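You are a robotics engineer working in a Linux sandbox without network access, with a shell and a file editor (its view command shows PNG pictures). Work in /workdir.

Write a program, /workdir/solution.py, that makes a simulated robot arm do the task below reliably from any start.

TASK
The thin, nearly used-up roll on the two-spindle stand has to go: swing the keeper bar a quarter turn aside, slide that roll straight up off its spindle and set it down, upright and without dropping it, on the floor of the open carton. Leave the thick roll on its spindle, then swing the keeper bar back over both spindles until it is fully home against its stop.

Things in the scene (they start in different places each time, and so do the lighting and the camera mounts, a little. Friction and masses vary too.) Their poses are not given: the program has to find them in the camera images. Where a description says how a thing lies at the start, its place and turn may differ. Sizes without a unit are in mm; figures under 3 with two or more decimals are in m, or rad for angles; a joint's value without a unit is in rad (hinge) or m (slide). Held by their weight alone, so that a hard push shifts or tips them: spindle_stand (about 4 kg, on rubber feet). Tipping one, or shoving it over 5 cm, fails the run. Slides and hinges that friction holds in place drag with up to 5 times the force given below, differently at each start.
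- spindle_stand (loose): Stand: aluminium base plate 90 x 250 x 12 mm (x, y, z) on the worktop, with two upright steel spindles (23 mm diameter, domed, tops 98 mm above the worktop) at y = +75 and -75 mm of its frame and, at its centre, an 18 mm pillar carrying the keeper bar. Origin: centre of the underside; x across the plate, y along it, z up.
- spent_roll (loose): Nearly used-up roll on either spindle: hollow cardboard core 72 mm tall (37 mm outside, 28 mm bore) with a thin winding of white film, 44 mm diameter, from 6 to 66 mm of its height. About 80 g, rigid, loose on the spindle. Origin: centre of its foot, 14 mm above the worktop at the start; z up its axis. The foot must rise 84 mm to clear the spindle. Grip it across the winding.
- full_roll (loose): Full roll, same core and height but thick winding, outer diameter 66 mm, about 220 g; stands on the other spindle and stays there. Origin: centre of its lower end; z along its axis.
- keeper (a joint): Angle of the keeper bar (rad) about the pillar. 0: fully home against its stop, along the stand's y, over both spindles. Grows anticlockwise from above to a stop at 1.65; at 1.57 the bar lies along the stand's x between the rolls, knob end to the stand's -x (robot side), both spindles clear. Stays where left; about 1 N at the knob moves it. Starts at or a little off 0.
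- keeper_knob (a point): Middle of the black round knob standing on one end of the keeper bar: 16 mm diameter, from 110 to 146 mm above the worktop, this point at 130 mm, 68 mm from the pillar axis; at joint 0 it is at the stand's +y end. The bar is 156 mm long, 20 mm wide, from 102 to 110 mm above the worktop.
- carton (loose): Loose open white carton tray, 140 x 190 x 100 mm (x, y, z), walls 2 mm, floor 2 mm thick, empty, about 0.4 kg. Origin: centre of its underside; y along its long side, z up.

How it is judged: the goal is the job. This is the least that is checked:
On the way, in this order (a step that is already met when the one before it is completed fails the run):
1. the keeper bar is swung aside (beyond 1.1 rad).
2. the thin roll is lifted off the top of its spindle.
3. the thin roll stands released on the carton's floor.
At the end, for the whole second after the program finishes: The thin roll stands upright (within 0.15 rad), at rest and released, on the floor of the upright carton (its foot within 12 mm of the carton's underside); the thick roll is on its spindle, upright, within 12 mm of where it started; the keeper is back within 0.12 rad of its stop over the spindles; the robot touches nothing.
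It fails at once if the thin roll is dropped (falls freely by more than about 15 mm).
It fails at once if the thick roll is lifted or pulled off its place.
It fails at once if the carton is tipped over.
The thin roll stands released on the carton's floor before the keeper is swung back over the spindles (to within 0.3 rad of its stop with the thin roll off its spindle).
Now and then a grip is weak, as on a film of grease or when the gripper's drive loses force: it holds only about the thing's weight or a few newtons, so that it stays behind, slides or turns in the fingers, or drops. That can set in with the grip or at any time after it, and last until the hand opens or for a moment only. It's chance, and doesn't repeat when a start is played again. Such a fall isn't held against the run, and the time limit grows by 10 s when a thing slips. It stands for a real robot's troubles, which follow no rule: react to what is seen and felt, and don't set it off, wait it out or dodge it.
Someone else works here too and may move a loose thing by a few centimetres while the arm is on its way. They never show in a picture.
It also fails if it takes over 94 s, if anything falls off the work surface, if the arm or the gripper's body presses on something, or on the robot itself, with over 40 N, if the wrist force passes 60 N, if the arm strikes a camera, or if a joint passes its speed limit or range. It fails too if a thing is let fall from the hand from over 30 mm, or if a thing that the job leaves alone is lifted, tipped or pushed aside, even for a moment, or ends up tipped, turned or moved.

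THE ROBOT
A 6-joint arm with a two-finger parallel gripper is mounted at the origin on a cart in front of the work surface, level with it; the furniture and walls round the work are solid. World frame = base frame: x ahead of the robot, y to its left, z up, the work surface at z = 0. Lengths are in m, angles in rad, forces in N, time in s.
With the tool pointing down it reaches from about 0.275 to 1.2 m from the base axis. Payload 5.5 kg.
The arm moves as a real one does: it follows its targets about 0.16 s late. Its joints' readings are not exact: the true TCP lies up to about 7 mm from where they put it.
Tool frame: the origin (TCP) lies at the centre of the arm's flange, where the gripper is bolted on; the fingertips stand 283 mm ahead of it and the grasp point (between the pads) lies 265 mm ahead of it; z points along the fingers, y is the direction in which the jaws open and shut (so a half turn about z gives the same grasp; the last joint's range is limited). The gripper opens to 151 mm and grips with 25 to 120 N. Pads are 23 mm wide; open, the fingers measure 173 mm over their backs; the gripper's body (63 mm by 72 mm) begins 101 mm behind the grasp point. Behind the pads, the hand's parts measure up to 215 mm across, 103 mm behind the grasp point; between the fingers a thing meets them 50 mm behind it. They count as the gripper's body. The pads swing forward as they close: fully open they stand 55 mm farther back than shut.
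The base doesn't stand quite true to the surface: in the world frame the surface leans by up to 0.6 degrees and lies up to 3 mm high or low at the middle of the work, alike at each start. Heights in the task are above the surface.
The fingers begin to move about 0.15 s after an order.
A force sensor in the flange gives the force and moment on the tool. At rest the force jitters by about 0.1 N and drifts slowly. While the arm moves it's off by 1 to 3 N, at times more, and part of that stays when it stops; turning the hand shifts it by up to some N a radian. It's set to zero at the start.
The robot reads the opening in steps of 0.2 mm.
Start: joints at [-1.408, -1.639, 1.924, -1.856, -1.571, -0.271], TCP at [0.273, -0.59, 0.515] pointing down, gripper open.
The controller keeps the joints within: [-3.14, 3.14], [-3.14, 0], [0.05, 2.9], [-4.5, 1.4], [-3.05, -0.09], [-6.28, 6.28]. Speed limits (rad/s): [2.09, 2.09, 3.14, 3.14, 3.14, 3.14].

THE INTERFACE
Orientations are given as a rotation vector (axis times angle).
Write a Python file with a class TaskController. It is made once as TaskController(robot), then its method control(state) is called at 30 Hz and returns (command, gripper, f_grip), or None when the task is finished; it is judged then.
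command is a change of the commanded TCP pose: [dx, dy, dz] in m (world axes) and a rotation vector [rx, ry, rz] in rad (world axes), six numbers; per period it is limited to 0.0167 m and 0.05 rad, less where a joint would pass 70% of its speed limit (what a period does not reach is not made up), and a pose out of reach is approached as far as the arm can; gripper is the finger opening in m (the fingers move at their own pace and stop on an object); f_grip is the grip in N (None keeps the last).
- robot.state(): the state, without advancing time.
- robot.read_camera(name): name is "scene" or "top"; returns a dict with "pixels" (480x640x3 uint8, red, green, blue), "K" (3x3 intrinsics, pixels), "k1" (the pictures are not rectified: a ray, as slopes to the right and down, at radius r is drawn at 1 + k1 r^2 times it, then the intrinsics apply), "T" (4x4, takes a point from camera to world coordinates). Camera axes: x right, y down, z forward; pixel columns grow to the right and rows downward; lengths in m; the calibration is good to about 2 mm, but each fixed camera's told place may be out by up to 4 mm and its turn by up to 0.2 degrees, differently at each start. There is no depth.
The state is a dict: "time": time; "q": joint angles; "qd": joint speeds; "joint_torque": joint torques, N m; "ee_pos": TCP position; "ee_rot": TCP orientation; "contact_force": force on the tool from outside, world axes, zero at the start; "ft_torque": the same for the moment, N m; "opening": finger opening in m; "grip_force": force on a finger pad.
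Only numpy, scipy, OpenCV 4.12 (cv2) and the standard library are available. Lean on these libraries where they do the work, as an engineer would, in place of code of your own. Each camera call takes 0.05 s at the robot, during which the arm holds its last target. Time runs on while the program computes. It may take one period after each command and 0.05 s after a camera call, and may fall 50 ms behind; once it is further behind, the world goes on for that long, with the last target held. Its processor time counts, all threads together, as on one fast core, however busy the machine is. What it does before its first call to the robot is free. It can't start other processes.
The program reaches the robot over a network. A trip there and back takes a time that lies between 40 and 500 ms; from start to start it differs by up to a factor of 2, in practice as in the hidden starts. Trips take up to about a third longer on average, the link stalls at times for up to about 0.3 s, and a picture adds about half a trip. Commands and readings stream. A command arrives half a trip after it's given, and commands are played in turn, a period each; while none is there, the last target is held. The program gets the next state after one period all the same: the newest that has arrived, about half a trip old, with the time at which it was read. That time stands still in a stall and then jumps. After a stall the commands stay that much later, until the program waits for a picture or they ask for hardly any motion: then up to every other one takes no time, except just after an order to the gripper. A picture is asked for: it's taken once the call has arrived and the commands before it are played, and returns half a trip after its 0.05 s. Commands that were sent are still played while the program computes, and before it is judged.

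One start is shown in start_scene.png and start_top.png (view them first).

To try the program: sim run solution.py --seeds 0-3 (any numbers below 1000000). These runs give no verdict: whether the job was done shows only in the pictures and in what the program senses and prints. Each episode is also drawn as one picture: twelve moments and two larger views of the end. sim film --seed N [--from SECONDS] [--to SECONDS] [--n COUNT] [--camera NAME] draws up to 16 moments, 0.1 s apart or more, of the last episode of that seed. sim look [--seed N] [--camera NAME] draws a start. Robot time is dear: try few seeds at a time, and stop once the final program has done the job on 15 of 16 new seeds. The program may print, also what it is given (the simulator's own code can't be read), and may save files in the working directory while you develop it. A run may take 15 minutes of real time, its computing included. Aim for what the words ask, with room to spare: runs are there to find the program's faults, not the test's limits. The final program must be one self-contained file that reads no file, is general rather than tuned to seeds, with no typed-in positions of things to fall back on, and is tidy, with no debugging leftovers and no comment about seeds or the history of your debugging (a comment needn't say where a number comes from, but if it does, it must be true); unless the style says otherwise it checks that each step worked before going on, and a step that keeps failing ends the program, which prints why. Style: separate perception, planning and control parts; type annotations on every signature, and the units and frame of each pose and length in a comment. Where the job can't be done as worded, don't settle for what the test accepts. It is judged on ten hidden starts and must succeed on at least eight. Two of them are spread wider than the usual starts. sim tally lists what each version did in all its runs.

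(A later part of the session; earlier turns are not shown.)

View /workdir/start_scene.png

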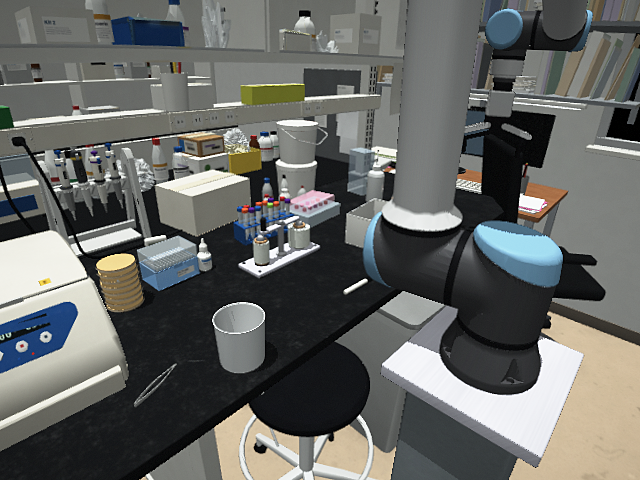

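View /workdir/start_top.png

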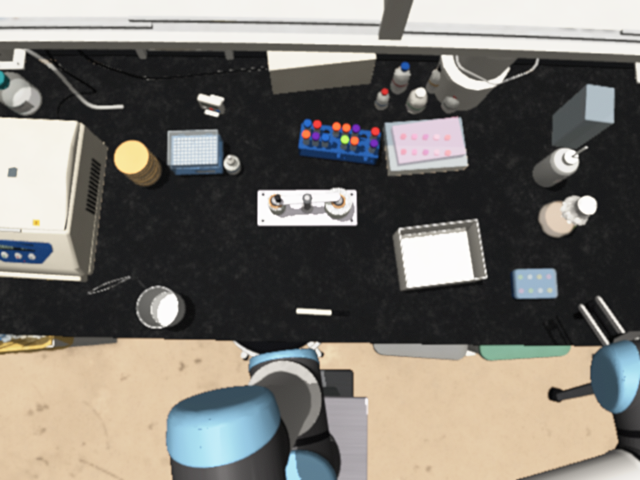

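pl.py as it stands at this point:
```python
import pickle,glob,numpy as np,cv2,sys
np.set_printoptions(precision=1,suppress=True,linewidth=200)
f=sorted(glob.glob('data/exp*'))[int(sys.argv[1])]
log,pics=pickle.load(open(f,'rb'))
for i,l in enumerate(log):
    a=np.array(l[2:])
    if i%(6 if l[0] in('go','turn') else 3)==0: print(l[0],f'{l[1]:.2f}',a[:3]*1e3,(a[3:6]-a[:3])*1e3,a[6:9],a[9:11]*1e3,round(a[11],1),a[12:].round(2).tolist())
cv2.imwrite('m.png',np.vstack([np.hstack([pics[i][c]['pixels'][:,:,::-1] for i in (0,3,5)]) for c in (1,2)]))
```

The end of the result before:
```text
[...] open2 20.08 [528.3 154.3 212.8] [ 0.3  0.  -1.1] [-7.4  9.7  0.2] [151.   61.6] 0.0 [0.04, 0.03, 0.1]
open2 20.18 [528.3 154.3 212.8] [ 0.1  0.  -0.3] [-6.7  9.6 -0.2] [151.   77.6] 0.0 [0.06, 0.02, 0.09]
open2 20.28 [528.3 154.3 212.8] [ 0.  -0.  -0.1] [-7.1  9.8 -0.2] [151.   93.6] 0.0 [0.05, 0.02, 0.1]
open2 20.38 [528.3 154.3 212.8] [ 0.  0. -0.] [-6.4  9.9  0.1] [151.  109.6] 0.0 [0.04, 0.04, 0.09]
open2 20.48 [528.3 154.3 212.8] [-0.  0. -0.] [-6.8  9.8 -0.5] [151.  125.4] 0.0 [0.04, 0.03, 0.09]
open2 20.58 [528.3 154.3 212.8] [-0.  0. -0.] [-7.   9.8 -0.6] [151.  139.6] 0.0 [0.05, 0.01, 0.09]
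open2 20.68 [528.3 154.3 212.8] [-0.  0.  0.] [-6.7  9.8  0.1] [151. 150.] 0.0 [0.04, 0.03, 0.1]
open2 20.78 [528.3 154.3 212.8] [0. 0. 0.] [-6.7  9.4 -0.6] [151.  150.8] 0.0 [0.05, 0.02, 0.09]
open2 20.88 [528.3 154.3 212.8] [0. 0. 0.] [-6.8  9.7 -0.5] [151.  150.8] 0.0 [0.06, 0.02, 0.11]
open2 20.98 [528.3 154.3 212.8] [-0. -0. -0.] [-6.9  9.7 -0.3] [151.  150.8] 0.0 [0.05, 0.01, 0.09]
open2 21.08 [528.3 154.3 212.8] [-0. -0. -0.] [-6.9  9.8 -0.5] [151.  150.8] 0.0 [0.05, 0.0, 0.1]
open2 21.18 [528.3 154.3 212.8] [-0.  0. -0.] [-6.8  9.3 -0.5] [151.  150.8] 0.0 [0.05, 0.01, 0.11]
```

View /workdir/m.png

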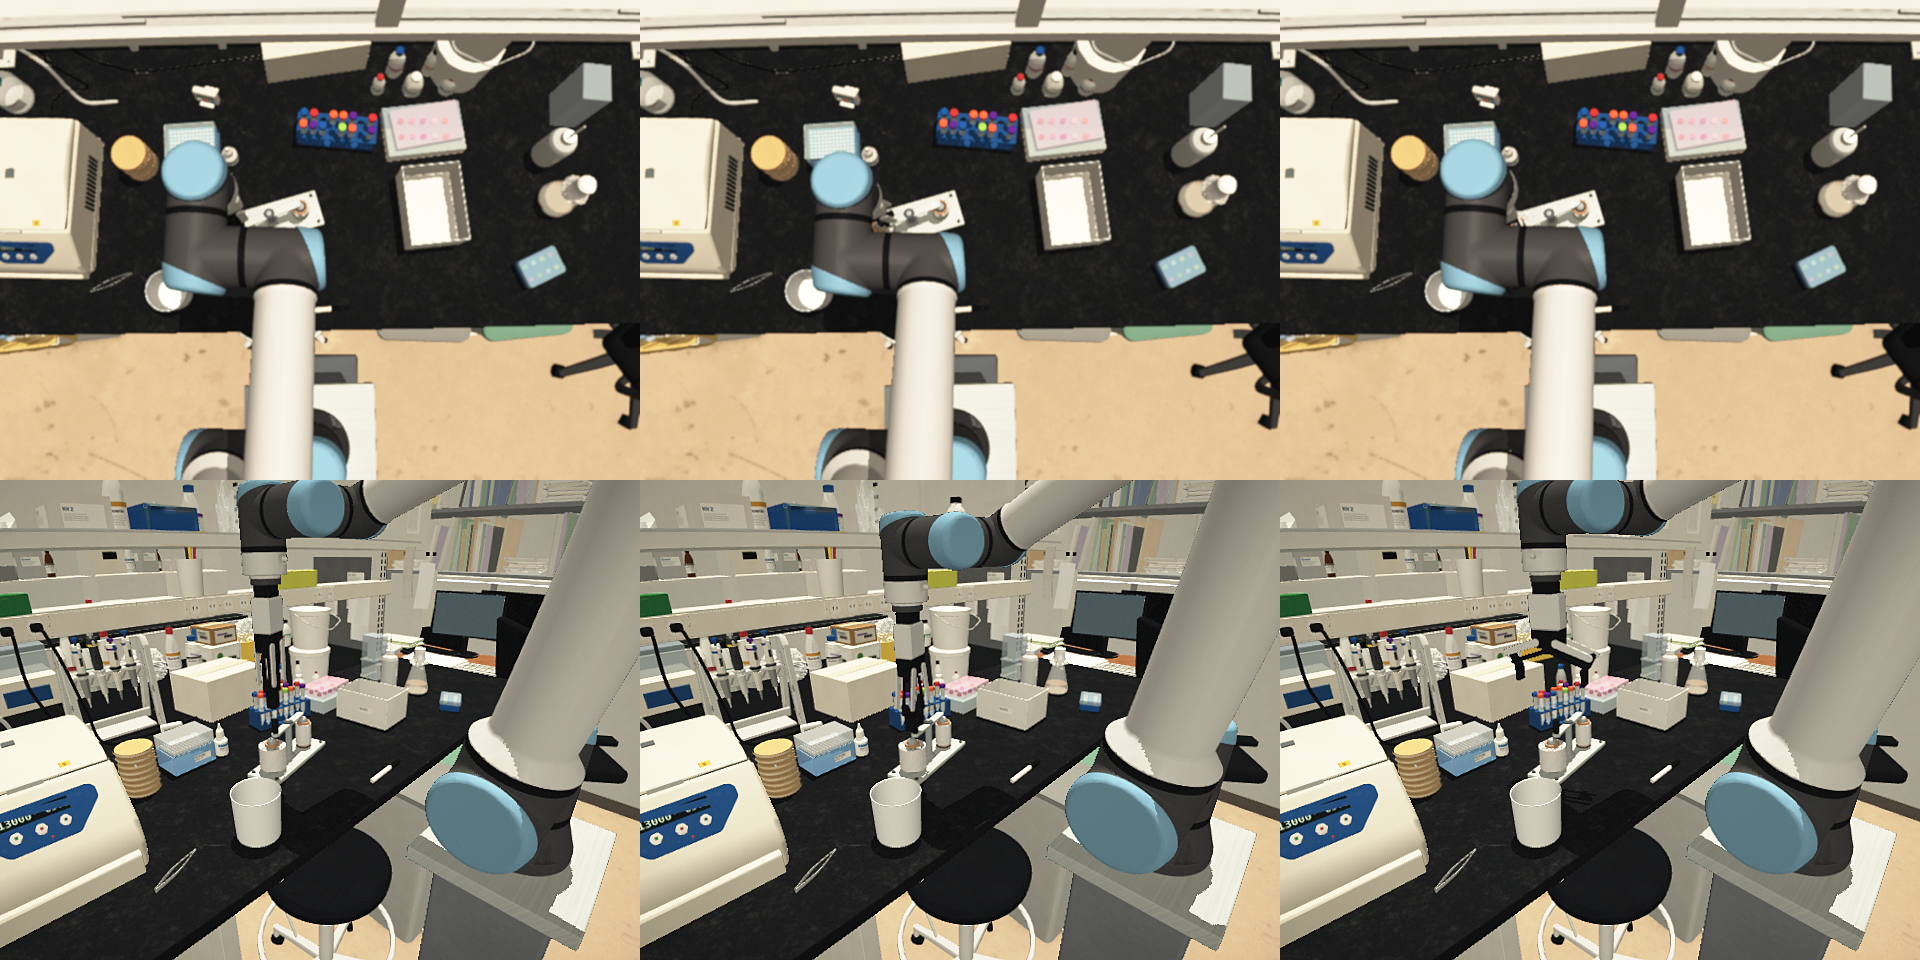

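```bash
cd /workdir; python3 pl.py 1 | awk '$1=="z"||$1=="close"||$1=="close2"' | awk 'NR>15' | cut -c1-140; python3 - <<'E'
import pickle,glob,cv2,numpy as np
rows=[]
for f in sorted(glob.glob('/workdir/data/exp*')):
    log,pics=pickle.load(open(f,'rb'))
    rows.append(np.hstack([cv2.resize(pics[i][2]['pixels'][90:310,190:330,::-1],None,fx=3.4,fy=3.4,interpolation=cv2.INTER_CUBIC) for i in (1,2,4,5)]))
cv2.imwrite('/workdir/m.png',np.vstack(rows))
E
```

View /workdir/m.png

```text
z 6.34 [595.1 235.1 172.4] [ 0.  -0.   1.9] [  4.  -15.1  -0.3] [ 0. -0.] 0.0 [-0.49, -0.16, 0.11]
z 6.44 [595.1 235.1 172.1] [0.3 0.  1.7] [  1.5 -16.    9.3] [0. 0.] 4.7 [-0.86, 0.72, 0.11]
z 6.53 [595.1 235.1 172.1] [0.5 0.  1.5] [ -2.4 -16.8  17.5] [0. 0.] 8.6 [-1.03, 2.31, 0.1]
z 6.64 [595.1 235.1 172.1] [0.6 0.  1.4] [ -4.2 -17.   20.7] [0. 0.] 10.2 [-1.17, 3.05, 0.1]
z 6.74 [595.1 235.1 172.1] [0.7 0.  1.4] [ -4.8 -16.6  21.1] [0. 0.] 10.5 [-1.2, 3.22, 0.09]
z 6.84 [595.1 235.1 172.1] [0.7 0.1 1.4] [ -5.1 -16.7  21.1] [0. 0.] 10.6 [-1.22, 3.26, 0.1]
z 6.93 [595.1 235.1 172.1] [0.7 0.  1.4] [ -4.8 -16.8  21.4] [0. 0.] 10.6 [-1.21, 3.28, 0.1]
close 9.93 [595.1 235.1 154.1] [-0. -0.  0.] [  4.2 -15.6  -0.2] [49.2 50. ] 0.0 [-0.52, -0.15, 0.12]
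close 10.03 [595.1 235.1 154.1] [ 0. -0.  0.] [  3.7 -15.5  -0.5] [48. 50.] 0.0 [-0.52, -0.15, 0.13]
close 10.12 [595.1 235.1 154.1] [-0.  0.  0.] [  3.8 -15.4  -0.3] [46.8 49.4] 0.0 [-0.52, -0.15, 0.12]
close 10.22 [595.1 235.1 154.1] [ 0. -0.  0.] [  3.7 -15.4   0.2] [45.6 48.2] 0.0 [-0.52, -0.15, 0.11]
close 10.32 [595.1 235.1 154.1] [ 0. -0.  0.] [  3.5 -15.4   0.3] [44.4 47. ] 0.0 [-0.52, -0.15, 0.11]
close 10.43 [595.1 235.1 154.1] [-0.  0.  0.] [  4.1 -15.7   0.1] [43.2 45.8] 0.0 [-0.51, -0.15, 0.12]
close 10.53 [595.1 235.1 154.1] [ 0. -0.  0.] [  3.7 -15.6  -0.1] [42.  44.6] 0.0 [-0.52, -0.15, 0.11]
close 10.62 [595.1 235.1 154.1] [-0.  0.  0.] [  3.6 -15.5   0.2] [40.8 43.4] 0.0 [-0.51, -0.14, 0.11]
close 10.72 [595.1 235.1 154.1] [-0. -0.  0.] [  3.5 -15.8  -0.2] [39.6 42.2] 0.0 [-0.52, -0.15, 0.11]
close 10.82 [595.1 235.1 154.1] [0. 0. 0.] [  3.7 -15.7   0. ] [38.4 41. ] 0.0 [-0.52, -0.14, 0.12]
close 10.93 [595.1 235.1 154.1] [-0. -0.  0.] [  3.6 -15.4  -0.2] [37.2 39.8] 0.0 [-0.52, -0.16, 0.11]
close 11.03 [595.1 235.1 154.1] [-0. -0. -0.] [  3.6 -15.3   0.2] [36.  38.6] 0.0 [-0.51, -0.15, 0.11]
close 11.12 [595.1 235.1 154.1] [ 0. -0.  0.] [  3.8 -15.6  -0.1] [34.8 37.4] 0.0 [-0.52, -0.15, 0.11]
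close 11.22 [595.1 235.1 154.1] [ 0. -0.  0.] [  3.9 -15.6   0.2] [33.6 36.2] 0.0 [-0.51, -0.15, 0.13]
close 11.32 [595.1 235.1 154.1] [ 0. -0.  0.] [  3.5 -15.4  -0.1] [32.4 35. ] 0.0 [-0.52, -0.14, 0.12]
close 11.43 [595.1 235.1 154.1] [0. 0. 0.] [  3.8 -15.6   0.1] [31.2 33.8] 0.0 [-0.51, -0.14, 0.11]
close 11.53 [595.1 235.1 154.1] [-0.  0.  0.] [  3.6 -15.7   0. ] [30.  32.6] 0.0 [-0.51, -0.16, 0.11]
close 11.62 [595.1 235.1 154.1] [0. 0. 0.] [  3.5 -15.5   0.3] [28.8 31.4] 0.0 [-0.52, -0.16, 0.11]
close 11.72 [595.1 235.1 154.1] [-0. -0. -0.] [  3.5 -15.4  -0.1] [27.6 30.4] 0.0 [-0.51, -0.15, 0.11]
close 11.82 [595.1 235.1 154.1] [0. 0. 0.] [  3.9 -15.7  -0.4] [26.4 29.2] 0.0 [-0.52, -0.14, 0.12]
close 11.92 [595.1 235.1 154.1] [-0.  0.  0.] [  3.8 -15.6  -0. ] [25.2 28. ] 0.0 [-0.51, -0.15, 0.11]
close 12.03 [595.1 235.1 154.1] [ 0. -0.  0.] [  3.5 -15.7  -0.2] [24.  26.6] 0.0 [-0.52, -0.15, 0.11]
close 12.12 [595.1 235.1 154.1] [ 0. -0.  0.] [  3.8 -15.7   0.1] [22.8 25.4] 0.0 [-0.51, -0.15, 0.11]
close 12.22 [595.1 235.1 154.1] [-0. -0.  0.] [  3.4 -15.1  -0.1] [21.6 24.2] 0.0 [-0.52, -0.15, 0.11]
close 12.32 [595.1 235.1 154.1] [ 0. -0.  0.] [  3.8 -15.5  -0.3] [20.4 23.2] 0.0 [-0.51, -0.16, 0.12]
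close 12.43 [595.1 235.1 154.1] [ 0. -0.  0.] [  3.9 -15.2  -0.4] [19.2 21.8] 0.1 [-0.53, -0.14, 0.11]
close 12.53 [595.1 235.1 154.1] [-0.  -0.2  0. ] [  2.2 -19.1   2. ] [18.8 20.8] 2.1 [-2.04, 0.52, 0.13]
close 12.62 [595.1 235.1 154.1] [-0.1 -0.5  0. ] [  0.3 -22.7   4.3] [18.8 19.6] 4.1 [-3.43, 1.26, 0.12]
close 12.72 [595.1 235.1 154.1] [-0.1 -0.7  0. ] [ -0.5 -23.4   5.2] [18.8 19. ] 4.7 [-3.83, 1.55, 0.13]
close 12.82 [595.1 235.1 154.1] [-0.1 -0.7  0. ] [ -0.2 -23.4   5. ] [18.8 19. ] 4.7 [-3.8, 1.53, 0.13]
close 12.93 [595.1 235.1 154.1] [-0.1 -0.7  0.1] [ -0.4 -23.4   4.9] [18.8 19. ] 4.6 [-3.79, 1.53, 0.13]
close 13.02 [595.1 235.1 154.1] [-0.1 -0.7  0. ] [ -0.  -23.3   5.1] [18.8 19. ] 4.6 [-3.79, 1.53, 0.14]
close 13.12 [595.1 235.1 154.1] [-0.1 -0.7  0. ] [ -0.3 -23.6   5. ] [18.8 19. ] 4.6 [-3.79, 1.53, 0.13]
close2 16.67 [595.1 235.1 154.1] [ 0. -0. -0.] [ -9.  -13.8   0.1] [49.3 50. ] 0.0 [-0.45, 0.29, 0.17]
close2 16.77 [595.1 235.1 154.1] [0. 0. 0.] [ -9.1 -14.1  -0. ] [47.3 50. ] 0.0 [-0.46, 0.28, 0.16]
close2 16.87 [595.1 235.1 154.1] [0. 0. 0.] [ -8.9 -13.6  -0.1] [45.3 49.8] 0.0 [-0.45, 0.28, 0.16]
close2 16.96 [595.1 235.1 154.1] [ 0. -0.  0.] [ -9.1 -13.8   0. ] [43.3 48. ] 0.0 [-0.46, 0.29, 0.15]
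close2 17.07 [595.1 235.1 154.1] [-0. -0. -0.] [ -8.9 -14.   -0.1] [41.3 45.8] 0.0 [-0.45, 0.29, 0.17]
close2 17.17 [595.1 235.1 154.1] [ 0. -0.  0.] [ -9.  -13.9   0.3] [39.3 43.8] 0.0 [-0.45, 0.28, 0.17]
close2 17.27 [595.1 235.1 154.1] [ 0. -0.  0.] [ -8.9 -13.7  -0.2] [37.3 41.8] 0.0 [-0.46, 0.28, 0.16]
close2 17.37 [595.1 235.1 154.1] [ 0. -0.  0.] [ -9.1 -13.8  -0. ] [35.3 39.8] 0.0 [-0.46, 0.29, 0.17]
close2 17.47 [595.1 235.1 154.1] [ 0. -0.  0.] [ -8.9 -14.3   0.1] [33.3 37.8] 0.0 [-0.46, 0.28, 0.17]
close2 17.57 [595.1 235.1 154.1] [ 0. -0.  0.] [ -9.  -13.8  -0.5] [31.3 35.8] 0.0 [-0.46, 0.28, 0.16]
close2 17.66 [595.1 235.1 154.1] [0. 0. 0.] [ -9.1 -13.8  -0. ] [29.3 34. ] 0.0 [-0.46, 0.28, 0.17]
close2 17.77 [595.1 235.1 154.1] [0. 0. 0.] [ -9.3 -14.   -0.1] [27.3 31.8] 0.0 [-0.46, 0.28, 0.16]
close2 17.86 [595.1 235.1 154.1] [ 0. -0.  0.] [ -8.9 -13.7  -0.4] [25.3 30. ] 0.0 [-0.46, 0.3, 0.17]
close2 17.97 [595.1 235.1 154.1] [ 0. -0.  0.] [ -9.2 -14.2  -0.1] [23.3 27.8] 0.0 [-0.46, 0.28, 0.16]
close2 18.07 [595.1 235.1 154.1] [ 0. -0.  0.] [ -9.1 -13.6   0.3] [21.3 25.8] 0.0 [-0.46, 0.28, 0.16]
close2 18.17 [595.1 235.1 154.1] [0. 0. 0.] [ -8.9 -13.5   0.1] [19.3 23.8] 0.0 [-0.46, 0.28, 0.16]
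close2 18.27 [595.1 235.1 154.1] [0. 0. 0.] [ -9.  -13.6  -0.2] [17.3 21.8] 0.0 [-0.46, 0.29, 0.15]
close2 18.37 [595.1 235.1 154.1] [0. 0. 0.] [ -9.2 -14.   -0. ] [15.3 19.8] 0.0 [-0.46, 0.3, 0.17]
close2 18.47 [595.1 235.1 154.1] [-0.1  0.  -0. ] [-12.1 -13.1   2.4] [13.3 17.8] 1.8 [-0.09, 1.66, 0.14]
close2 18.57 [595.1 235.1 154.1] [-0.4  0.2 -0. ] [-18.4 -11.6   8.9] [13.3 15.8] 4.9 [0.36, 4.13, 0.14]
close2 18.67 [595.1 235.1 154.1] [-0.5  0.2  0.1] [-20.1 -12.1  12.1] [13.3 14.2] 20.5 [0.17, 4.64, 0.14]
close2 18.77 [595.1 235.1 154.1] [-0.5  0.3  0.2] [-20.  -12.4  11.2] [13.3 14. ] 23.6 [0.06, 4.6, 0.14]
close2 18.87 [595.1 235.1 154.1] [-0.5  0.3  0.2] [-19.6 -12.4  11.4] [13.3 14. ] 23.6 [0.08, 4.59, 0.14]
close2 18.97 [595.1 235.1 154.1] [-0.5  0.3  0.2] [-20.1 -12.1  11.3] [13.3 14. ] 23.6 [0.07, 4.6, 0.14]
close2 19.07 [595.1 235.1 154.1] [-0.5  0.3  0.2] [-19.7 -12.4  11.2] [13.3 14. ] 23.6 [0.06, 4.6, 0.15]
close2 19.17 [595.1 235.1 154.1] [-0.5  0.3  0.2] [-19.3 -12.2  11.2] [13.3 14. ] 23.6 [0.07, 4.59, 0.14]
```

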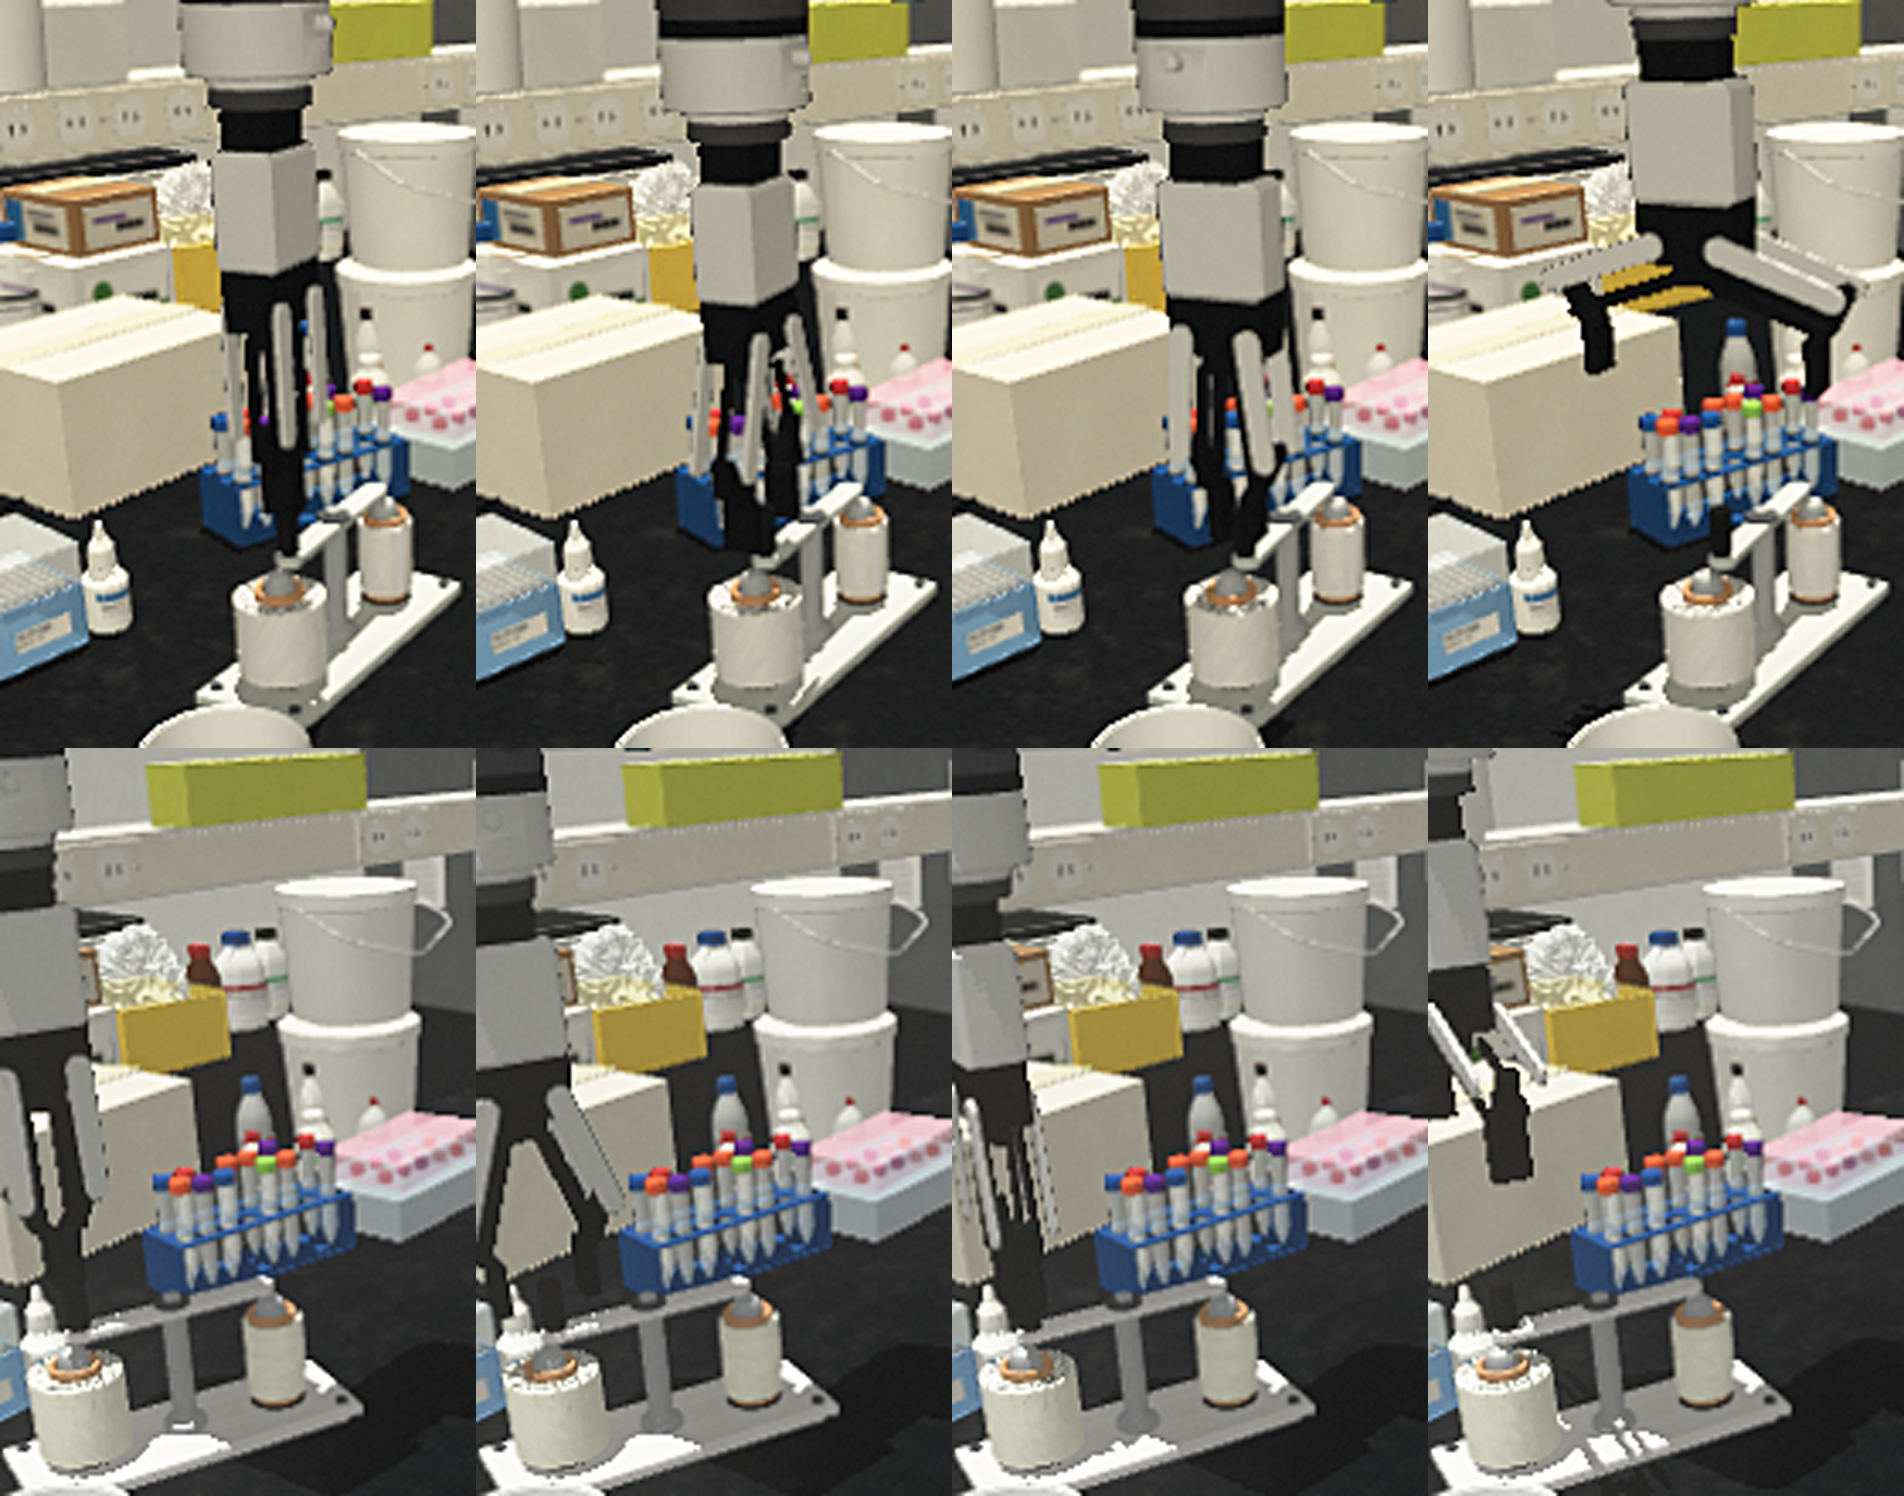

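```bash
cd /workdir; cat > p2_ctrl.py <<'E'
# ----------------------------------------------------------------------------
# Control
# ----------------------------------------------------------------------------
PERIOD = 1 / 30       # s
GRASP_REACH = 0.265   # m, tool z: flange to the grasp point
TIP_REACH = 0.018     # m, tool z: grasp point to the fingertips
FINGER_LINK = 0.080   # m, radius on which the pads swing
MOMENT_ARM = 0.37     # m: moment read per newton of side force on the pads
LIGHT_GRIP = 25.0     # N
FIRM_GRIP = 40.0      # N
LAG = 0.33            # s, generous bound on the delay from a command to its reading

Steps = Generator[Array, None, Any]  # yields one pose change (m, rad, world) per period


class StepFailed(Exception):
    """A step did not have the effect it should have had."""


def pad_setback(opening: float) -> float:
    """How far (m) the pads stand behind their shut position at an opening (m)."""
    return float(FINGER_LINK - np.sqrt(FINGER_LINK ** 2 - (opening / 2) ** 2))


def pointing_down(jaw_yaw: float) -> Rotation:
    """Tool orientation (world), fingers down, jaws opening along a yaw (rad)."""
    jaws = heading(jaw_yaw)
    return Rotation.from_matrix(np.column_stack([np.cross(jaws, -UP), jaws, -UP]))


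def ease(count: int) -> Array:
    """Shares of a path, rising smoothly to 1 in `count` periods."""
    return 0.5 - 0.5 * np.cos(np.pi * np.arange(1, count + 1) / count)


class Hand:
    """Motion and touch. Points are the grasp point (m, world, as the joints read it)."""

    def __init__(self, state: dict[str, Any]) -> None:
        self.state = state
        self.turn = Rotation.from_rotvec(state["ee_rot"])  # commanded, world
        self.point = self.measured()                       # commanded
        self.opening = float(state["opening"])             # commanded, m
        self.grip = LIGHT_GRIP                             # commanded, N
        self.zero = self.wrench()

    def measured(self) -> Array:
        """The grasp point (m, world) in the latest reading."""
        return self.state["ee_pos"] + Rotation.from_rotvec(self.state["ee_rot"]).apply(UP * GRASP_REACH)

    def wrench(self) -> Array:
        """Force (N) and moment (N m) on the tool, world axes."""
        return np.r_[self.state["contact_force"], self.state["ft_torque"]]

    def push_up(self) -> float:
        """Upward force (N) on the tool since the last tare."""
        return float((self.wrench() - self.zero)[2])

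    def side_force(self) -> Array:
        """Level force (N, world) on downward pads since the last tare; the moment drifts least."""
        return np.cross(UP, (self.wrench() - self.zero)[3:]) / MOMENT_ARM

    def jaws(self) -> Array:
        """Unit vector (world) along which the jaws open."""
        return self.turn.apply([0.0, 1.0, 0.0])

    def nearest_yaw(self, jaw_yaw: float) -> float:
        """Of the two jaw yaws (rad) that give the same grasp, the easier one for the last joint."""
        now = float(np.arctan2(self.jaws()[1], self.jaws()[0]))
        change = wrap(jaw_yaw - now, np.pi)
        if abs(self.state["q"][5] - change) > 3.8 and self.state["q"][5] * change < 0:
            change -= np.sign(change) * np.pi
        return now + change

    def command(self, point: Array, turn: Rotation) -> Array:
        """The TCP pose change (m, rad, world) that takes the commanded pose to a new one."""
        shift = point - self.point - (turn.apply(UP) - self.turn.apply(UP)) * GRASP_REACH
        change = np.r_[shift, (turn * self.turn.inv()).as_rotvec()]
        self.point, self.turn = np.array(point, float), turn
        return change

    def wait(self, seconds: float) -> Steps:
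        """Hold still."""
        for _ in range(round(seconds / PERIOD)):
            yield np.zeros(6)

    def until(self, done: Callable[[], bool], seconds: float) -> Steps:
        """Hold still until `done`, for `seconds` at most; returns whether it came true."""
        for _ in range(round(seconds / PERIOD)):
            if done():
                return True
            yield np.zeros(6)
        return False

    def settle(self) -> Steps:
        """Wait for the arm to reach its target; if it stops short, take that as the target."""
        def arrived() -> bool:
            twist = (Rotation.from_rotvec(self.state["ee_rot"]) * self.turn.inv()).magnitude()
            return bool(np.linalg.norm(self.measured() - self.point) < 0.001 and twist < 0.01)

        if not (yield from self.until(arrived, 1.5)) and np.linalg.norm(self.measured() - self.point) > 0.005:
            self.point, self.turn = self.measured(), Rotation.from_rotvec(self.state["ee_rot"])
            raise StepFailed("the arm did not reach its target")

    def tare(self) -> Steps:
        """Come to rest and take the present force and moment as zero."""
        yield from self.settle()
        readings = []
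        for _ in range(5):
            yield np.zeros(6)
            readings.append(self.wrench())
        self.zero = np.mean(readings, 0)

    def move(self, point: Array, turn: Optional[Rotation] = None, speed: float = 0.28,
             stop: Optional[Callable[[], bool]] = None) -> Steps:
        """Straight move at a mean speed (m/s); returns False if `stop` cut it short."""
        start, first = self.point, self.turn
        twist = np.zeros(3) if turn is None else (turn * first.inv()).as_rotvec()
        length, angle = np.linalg.norm(point - start), np.linalg.norm(twist)
        sweep = GRASP_REACH * np.linalg.norm(twist[:2])  # m the flange travels for the tilt
        seconds = max((length + sweep) / speed, angle / 0.9, 2.0 * np.sqrt(length), 0.1)
        for share in ease(int(np.ceil(seconds / PERIOD))):
            if stop is not None and stop():
                return False
            yield self.command(start + share * (point - start), Rotation.from_rotvec(share * twist) * first)
        return True

    def feel(self, direction: Array, reach: float, speed: float, touched: Callable[[], bool]) -> Steps:
        """Creep along a unit vector (world) for `reach` (m) at `speed` (m/s) until `touched`.

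        The target never leads the reading by much, so a stalled link cannot build up force.
        Returns the point of contact (m, world), where the hand then stays, or None.
        """
        end = self.point @ direction + reach
        for _ in range(int((2 * reach / speed + 2) / PERIOD)):
            here = self.measured()
            if touched():
                yield self.command(self.point + direction * ((here - self.point) @ direction), self.turn)
                return here
            if here @ direction > end - 0.0007:
                break
            room = min(end, here @ direction + speed * LAG + 0.0005) - self.point @ direction
            yield self.command(self.point + direction * np.clip(room, 0.0, speed * PERIOD), self.turn)
        return None

    def set_opening(self, opening: float) -> Steps:
        """Move the free fingers to an opening (m) and wait for them."""
        self.opening = opening
        if not (yield from self.until(lambda: abs(self.state["opening"] - opening) < 0.002, 2.0)):
            raise StepFailed("the fingers are blocked")

    def close_to_touch(self, least: float, force: float, rate: float = 0.016) -> Steps:
        """Close at `rate` (m/s) until a pad feels `force` (N), to `least` (m) at most.

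        Returns the opening (m) at the touch and the unit vector (world) towards the pad
        that touched, or None if nothing was felt.
        """
        self.grip = LIGHT_GRIP
        for _ in range(int((2 * (self.opening - least) / rate + 2) / PERIOD)):
            opening, push = self.state["opening"], self.side_force() @ self.jaws()
            if 2 * self.state["grip_force"] > force or abs(push) > force + 0.5:
                self.opening = opening
                yield from self.wait(2 * PERIOD)
                return opening, self.jaws() * np.sign(push + self.side_force() @ self.jaws())
            if opening < least + 0.0005:
                break
            self.opening = max(self.opening - rate * PERIOD, opening - rate * LAG - 0.0005, least)
            yield np.zeros(6)
        return None


E
cat > p3_plan.py <<'E'
# ----------------------------------------------------------------------------
# Planning
# ----------------------------------------------------------------------------
TRAVEL_HEIGHT = 0.205   # m, grasp point above the worktop: fingertips clear the knob
KNOB_HOLD = 0.144       # m, grasp point above the worktop with the pads beside the knob
ROLL_HOLD = 0.045       # m, middle of the pads above the roll's foot
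CARRY_FOOT = 0.165      # m, the roll's foot above the worktop while it is carried
KNOB_OPENING = 0.048    # m, to pass over the knob
KNOB_CAGE = 0.021       # m, leaves the knob free to slide between the pads
ROLL_OPENING = 0.066    # m, to pass over the thin roll
ATTEMPTS = 3


class Job:
    """The task as a sequence of checked steps."""

    def __init__(self, robot: Any, hand: Hand) -> None:
        self.robot, self.hand = robot, hand
        self.stand: Pose
        self.carton: Pose
        self.keeper = 0.0           # rad
        self.side = 0               # sign of the stand's y that holds the thin roll
        self.bias = np.zeros(3)     # m, world: where the joints read a point less where it is seen
        self.thick_rim = (np.zeros(2), 0.0)  # the thick roll's core in the scene view: pixel shift, share

    def look(self, camera: str) -> View:
        """A new picture."""
        return View(self.robot.read_camera(camera))

    def run(self) -> Steps:
        """The whole job."""
        self.survey()
        yield from self.attempt("swing the keeper aside", self.open_keeper)
        yield from self.attempt("move the thin roll", self.move_roll)
        yield from self.attempt("swing the keeper home", self.close_keeper)

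    def attempt(self, name: str, step: Callable[[], Steps]) -> Steps:
        for _ in range(ATTEMPTS):
            try:
                return (yield from step())
            except StepFailed as failure:
                print(f"{name}: {failure}")
                raise

    def rim(self, side: int) -> Array:
        return core_rim(self.stand.world([0.0, side * SPINDLE_Y, ROLL_FOOT + ROLL_HEIGHT]))

    def survey(self) -> None:
        top, scene = self.look("top"), self.look("scene")
        self.stand, self.carton = find_box(top, PLATE_SIZE, None), find_box(top, CARTON_SIZE, None)
        self.keeper, _ = keeper_angle(top, self.stand)
        self.side, _ = thin_side(scene, self.stand)
        self.thick_rim = match_rim(scene, self.rim(-self.side), 8)
        print(self.stand, self.carton, self.keeper, self.side, self.thick_rim)

    def check(self) -> None:
        top, scene = self.look("top"), self.look("scene")
        print('t', round(self.hand.state['time'],1), 'rim', match_rim(scene, self.rim(-self.side), 8), end=' ')
        for v in (top, scene):
            c = find_box(v, CARTON_SIZE, self.carton)
            print(c and round(c.distance(self.carton), 4), end=' ')
            if c and v is top: self.carton = c
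        s = find_box(top, PLATE_SIZE, self.stand)
        print('stand', s and (round(s.distance(self.stand), 4), np.round(keeper_angle(top, s), 2)))

    def knob(self, angle: float, height: float) -> Array:
        """Hand point (m, world) on the knob's axis at a keeper angle (rad) and a height (m)."""
        return self.stand.world(on_keeper(angle, KNOB_ARM, 0.0, height)) + self.bias

    def swing(self, yaw: float, start: float, end: float) -> Steps:
        hand = self.hand
        for share in ease(int((0.4 + abs(end - start) / 0.75) / PERIOD)):
            angle = start + share * (end - start)
            yield hand.command(self.knob(angle, KNOB_HOLD), pointing_down(yaw + angle - start))
        yield from hand.settle()

    def open_keeper(self) -> Steps:
        hand = self.hand
        hand.opening = 0.0
        yaw = hand.nearest_yaw(self.stand.yaw + self.keeper + np.pi / 2)
        yield from hand.move(self.knob(self.keeper, TRAVEL_HEIGHT), pointing_down(yaw))
        yield from hand.settle()
        self.check()
        yield from hand.move(self.knob(self.keeper, KNOB_TOP + TIP_REACH + 0.018))
        yield from hand.tare()
        contact = yield from hand.feel(-UP, 0.032, 0.012, lambda: hand.push_up() > 3 or hand.state["grip_force"] > 0.5)
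        if contact is None:
            raise StepFailed("no knob under the fingertips")
        self.bias[2] = contact[2] - TIP_REACH - KNOB_TOP
        yield from hand.move(contact + UP * 0.006)
        yield from hand.set_opening(KNOB_OPENING)
        yield from hand.move(self.knob(self.keeper, KNOB_HOLD))
        for k in range(2):
            yield from hand.tare()
            touch = yield from hand.close_to_touch(0.012, 0.4)
            if touch is None:
                raise StepFailed("no knob between the fingers")
            self.bias += touch[1] * max(touch[0] / 2 - KNOB_RADIUS, 0.0)
            if k == 0:
                hand.opening = 0.038
                yaw = hand.nearest_yaw(self.stand.yaw + self.keeper)
            else:
                hand.opening = max(hand.opening, KNOB_CAGE)
            yield from hand.move(self.knob(self.keeper, KNOB_HOLD), pointing_down(yaw))
        print('bias', self.bias.round(4))
        yield from hand.set_opening(KNOB_CAGE)
        yield from self.swing(yaw, self.keeper, KEEPER_ASIDE + 0.02)
        self.keeper = KEEPER_ASIDE
        yield from hand.set_opening(0.034)
        yield from hand.move(self.knob(self.keeper, TRAVEL_HEIGHT))

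    def move_roll(self) -> Steps:
        hand = self.hand
        foot = self.stand.world([0.0, self.side * SPINDLE_Y, 0.0]) + self.bias
        hold = ROLL_HOLD - pad_setback(2 * THIN_RADIUS)
        hand.opening = ROLL_OPENING
        yield from hand.move(foot + UP * TRAVEL_HEIGHT, pointing_down(hand.nearest_yaw(self.stand.yaw)))
        yield from hand.settle()
        self.check()
        yield from hand.move(foot + UP * (ROLL_FOOT + hold), speed=0.12)
        yield from hand.tare()
        touch = yield from hand.close_to_touch(0.040, 2.0)
        print('roll touch', touch)
        if touch[0] > 0.045:
            yield from hand.move(hand.point + touch[1] * (touch[0] / 2 - THIN_RADIUS + 0.0015))
        hand.opening, hand.grip = 0.02, FIRM_GRIP
        yield from hand.wait(0.6)
        print('held', hand.state['opening'], hand.state['grip_force'], hand.side_force().round(1))
        yield from hand.move(hand.point + UP * (CARRY_FOOT - ROLL_FOOT), speed=0.1)
        yield from hand.settle()
        self.check()
        spot = self.carton.world([0, 0, 0]) + self.bias
        yield from hand.move(spot + UP * (CARRY_FOOT + hold), pointing_down(hand.nearest_yaw(self.carton.yaw + np.pi / 2)))
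        yield from hand.settle()
        self.check()
        spot = self.carton.world([0, 0, 0]) + self.bias
        yield from hand.move(spot + UP * (CARRY_FOOT + hold))
        yield from hand.move(spot + UP * (0.036 + hold), speed=0.12)
        yield from hand.tare()
        contact = yield from hand.feel(-UP, 0.046, 0.014, lambda: hand.push_up() > 3)
        print('floor', None if contact is None else round(contact[2] - spot[2] - hold, 4), hand.state['opening'])
        yield from hand.wait(0.3)
        hand.grip = LIGHT_GRIP
        yield from hand.set_opening(0.060)
        yield from hand.move(spot + UP * TRAVEL_HEIGHT, speed=0.15)

    def close_keeper(self) -> Steps:
        hand = self.hand
        hand.opening = KNOB_OPENING
        yaw = hand.nearest_yaw(self.stand.yaw + self.keeper)
        yield from hand.move(self.knob(self.keeper, TRAVEL_HEIGHT), pointing_down(yaw))
        yield from hand.settle()
        self.check()
        yield from hand.move(self.knob(self.keeper, KNOB_HOLD), speed=0.1)
        yield from hand.tare()
        yield from hand.set_opening(KNOB_CAGE)
        yield from self.swing(yaw, self.keeper, 0.06)
        home = heading(self.stand.yaw)
        start = hand.point
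        contact = yield from hand.feel(home, 0.016, 0.006, lambda: -hand.side_force() @ home > 7.5)
        print('stop', None if contact is None else round((contact - start) @ home, 4))
        yield from hand.set_opening(0.034)
        yield from hand.move(self.knob(0.0, TRAVEL_HEIGHT))
        yield from hand.move(self.carton.world([0, 0, TRAVEL_HEIGHT]))
        yield from hand.settle()
        self.check()


class TaskController:
    """Runs the job, one period per call."""

    def __init__(self, robot: Any) -> None:
        self.hand = Hand(robot.state())
        self.steps = Job(robot, self.hand).run()

    def control(self, state: dict[str, Any]) -> Optional[tuple[Array, float, float]]:
        """Returns the TCP pose change (m, rad, world), opening (m) and grip (N), or None at the end."""
        self.hand.state = state
        try:
            command = next(self.steps)
        except StopIteration:
            return None
        except StepFailed as failure:
            print(f"Stopped: {failure}")
            return None
        return command, self.hand.opening, self.hand.grip
E
cat > harness.py <<'E'


import pickle as _pk, time as _tm
class _Rob:
    def __init__(s, r): s.r = r; s.pics = []; s.t = 0
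    def state(s): return s.r.state()
    def read_camera(s, n):
        d = s.r.read_camera(n); s.pics.append((s.t, n, d)); return d
_TC = TaskController
class TaskController:
    def __init__(s, robot):
        s.rob = _Rob(robot); s.c = _TC(s.rob); s.log = []
    def control(s, st):
        s.rob.t = st['time']
        try:
            out = s.c.control(st)
        except Exception:
            import traceback; print(traceback.format_exc()); out = None
        h = s.c.hand; g = s.c.steps; names = []
        while g is not None and getattr(g, 'gi_frame', None) is not None:
            names.append(g.gi_code.co_name); g = g.gi_yieldfrom
        s.log.append(('/'.join(names[2:]), st['time'], *h.point, *h.measured(), *h.side_force()[:2], h.push_up(), h.opening, st['opening'], st['grip_force'], *st['q']))
        if out is None:
            n = f'data/run_{_tm.time_ns() // 1000000 % 10**8}.pkl'; print(n)
            _pk.dump((s.log, s.rob.pics), open(n, 'wb'))
        return out
E
cat > build.sh <<'E'
cat p0_head.py p1_perc.py p2_ctrl.py p3_plan.py > solution.py; cat solution.py harness.py > dbg.py
E
cat > pl.py <<'E'
import pickle,numpy as np,sys
np.set_printoptions(precision=1,suppress=True,linewidth=200)
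log,pics=pickle.load(open(sys.argv[1],'rb'))
t0,t1,k=float(sys.argv[2]),float(sys.argv[3]),int(sys.argv[4])
for i,l in enumerate(log):
    a=np.array(l[2:])
    if i%k==0 and t0<=l[1]<=t1: print(l[0][-40:],f'{l[1]:.2f}',a[:3]*1e3,(a[3:6]-a[:3])*1e3,a[6:9],a[9:11]*1e3,round(a[11],1))
E
sh build.sh; sim run dbg.py --seeds 2-5
```

```text
seed 2: ran (43.93 s, 1.18 s of it while the program computed)
  peaks (forces smoothed over 0.04 s; joint_speed as a share of its limit): {'wrist_N': 31.56, 'joint_speed': 0.48}; upsets: ['carton was moved 19 mm at 25.9 s']
  printed:
    Pose(x=np.float64(0.5880246639978778), y=np.float64(0.05991405817332796), yaw=np.float64(-0.24733501452271822)) Pose(x=np.float64(0.533560897969193), y=np.float64(-0.22388069829648), yaw=np.float64(-0.09736138601095234)) 0.08000000000000024 -1 (array([1., 2.]), 0.7327909469604492)
    t 4.0 rim (array([1., 2.]), 0.7346914410591125) 0.0019 0.018 stand None
    bias [-0.0023 -0.0039  0.0088]
    t 18.2 rim (array([1.5, 2. ]), 0.7460692524909973) 0.0016 0.0203 stand None
    roll touch (0.044000000000000004, array([-0.96956831,  0.24482095, -0.        ]))
    held 0.0424 39.544591307897804 [-3.1  0.8  0. ]
    t 24.1 rim (array([1.5, 2. ]), 0.7466495633125305) 0.0 0.0195 stand None
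    t 26.3 rim (array([1.5, 2. ]), 0.7470380663871765) None None stand (0.0001, array([1.55, 0.78]))
    floor 0.0004 0.0422
    t 34.1 rim (array([1.5, 2. ]), 0.7453028559684753) 0.0191 0.0195 stand None
    stop 0.0067
    t 42.2 rim (array([1.5, 2. ]), 0.7437765002250671) None None stand (0.0, array([0.01, 0.81]))
    data/run_20788071.pkl
seed 3: ran (46.05 s, 1.26 s of it while the program computed)
  peaks (forces smoothed over 0.04 s; joint_speed as a share of its limit): {'wrist_N': 56.75, 'joint_speed': 0.57}; upsets: ['carton was moved 25 mm at 2.3 s']
  printed:
    Pose(x=np.float64(0.4660414903035556), y=np.float64(0.09856075619011448), yaw=np.float64(0.048857372280118216)) Pose(x=np.float64(0.5163919852071521), y=np.float64(-0.2858471992941511), yaw=np.float64(1.012823189534307)) 0.05000000000000021 -1 (array([-1.5, -0.5]), 0.7527102828025818)
    t 4.1 rim (array([-1.5, -0.5]), 0.7305502891540527) 0.0252 0.0038 stand (0.0133, array([0.31, 0.54]))
    bias [0.0015 0.0009 0.0084]
    t 19.3 rim (array([-1.5, -0.5]), 0.748284637928009) 0.0 0.0039 stand None
    roll touch (0.044000000000000004, array([-0.99880672, -0.04883794, -0.        ]))
    held 0.0424 39.34994003732754 [-3.4  0.6  0. ]
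    t 25.4 rim (array([-1.5, -0.5]), 0.7482988238334656) 0.0 0.0038 stand None
    t 27.3 rim (array([-1.5, -0.5]), 0.7510053515434265) 0.0034 0.011 stand (0.0002, array([1.36, 0.8 ]))
    floor 0.0 0.0424
    t 35.5 rim (array([-1.5, -0.5]), 0.7496888637542725) 0.0035 0.0038 stand None
    stop 0.0077
    t 44.3 rim (array([-1.5, -0.5]), 0.7406652569770813) 0.0036 0.0117 stand (0.0003, array([0.  , 0.73]))
    data/run_20785848.pkl
seed 4: ran (46.53 s, 1.21 s of it while the program computed)
  peaks (forces smoothed over 0.04 s; joint_speed as a share of its limit): {'wrist_N': 43.27, 'joint_speed': 0.61}
  printed:
    Pose(x=np.float64(0.5864134521439361), y=np.float64(0.04929170318215376), yaw=np.float64(-0.2567235740879481)) Pose(x=np.float64(0.5309829605583926), y=np.float64(-0.4173451008674363), yaw=np.float64(-1.532831363885077)) 0.09000000000000025 -1 (array([-1., -1.]), 0.7070512771606445)
    t 4.2 rim (array([-1., -1.]), 0.7081999778747559) 0.0001 0.006 stand None
    bias [ 0.0065 -0.0025  0.0088]
    t 18.7 rim (array([-1., -1.]), 0.72356778383255) 0.0001 0.0059 stand None
    roll touch (0.0432, array([-0.96722709,  0.25391287, -0.        ]))
    held 0.041800000000000004 39.44799672251534 [-3.   0.8  0. ]
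    t 24.8 rim (array([-1., -1.]), 0.7209377884864807) 0.0 0.0061 stand None
    t 26.9 rim (array([-1., -1.]), 0.723444402217865) 0.0014 None stand (0.0001, array([1.53, 0.85]))
    floor -0.0009 0.041800000000000004
    t 35.9 rim (array([-1., -1.]), 0.7203669548034668) 0.0014 0.0059 stand None
    stop 0.0066
    t 44.8 rim (array([-1., -1.]), 0.7037732005119324) 0.0016 None stand (0.0, array([0.  , 0.83]))
    data/run_20788947.pkl
seed 5: ran (47.73 s, 1.06 s of it while the program computed)
  peaks (forces smoothed over 0.04 s; joint_speed as a share of its limit): {'wrist_N': 13.66, 'joint_speed': 0.61}
  printed:
    Pose(x=np.float64(0.5448197881956061), y=np.float64(0.24126852886767852), yaw=np.float64(-0.13204147993796855)) Pose(x=np.float64(0.4738938156980414), y=np.float64(-0.24230934343137422), yaw=np.float64(-0.32371966277972186)) 0.13000000000000028 1 (array([-1., -1.]), 0.7437806725502014)
    t 4.5 rim (array([-1. , -0.5]), 0.7279179692268372) 0.0067 0.0037 stand None
    bias [ 0.0036 -0.0016  0.0105]
    t 18.6 rim (array([-1., -1.]), 0.7385489344596863) 0.0059 0.008 stand None
    roll touch (0.0442, array([-0.99129518,  0.13165812, -0.        ]))
    held 0.0424 16.956005023384932 [ 0.4 -0.   0. ]
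    t 24.6 rim (array([-1., -1.]), 0.7376278042793274) 0.0 0.008 stand None
    t 27.2 rim (array([-1., -1.]), 0.7585548758506775) None 0.0098 stand (0.0001, array([1.5 , 0.85]))
    floor -0.0041 0.0424
    t 37.4 rim (array([-1., -1.]), 0.7629232406616211) 0.0001 0.0079 stand None
    stop 0.0056
    t 46.1 rim (array([-1., -1.]), 0.7472676634788513) None 0.0098 stand (0.0, array([0.  , 0.73]))
    data/run_20791775.pkl
seed 2 drawn, picture: /workdir/pics/film_14_2.png
seed 3 drawn, picture: /workdir/pics/film_14_3.png
seed 4 drawn, picture: /workdir/pics/film_14_4.png
seed 5 drawn, picture: /workdir/pics/film_14_5.png
4 run
```

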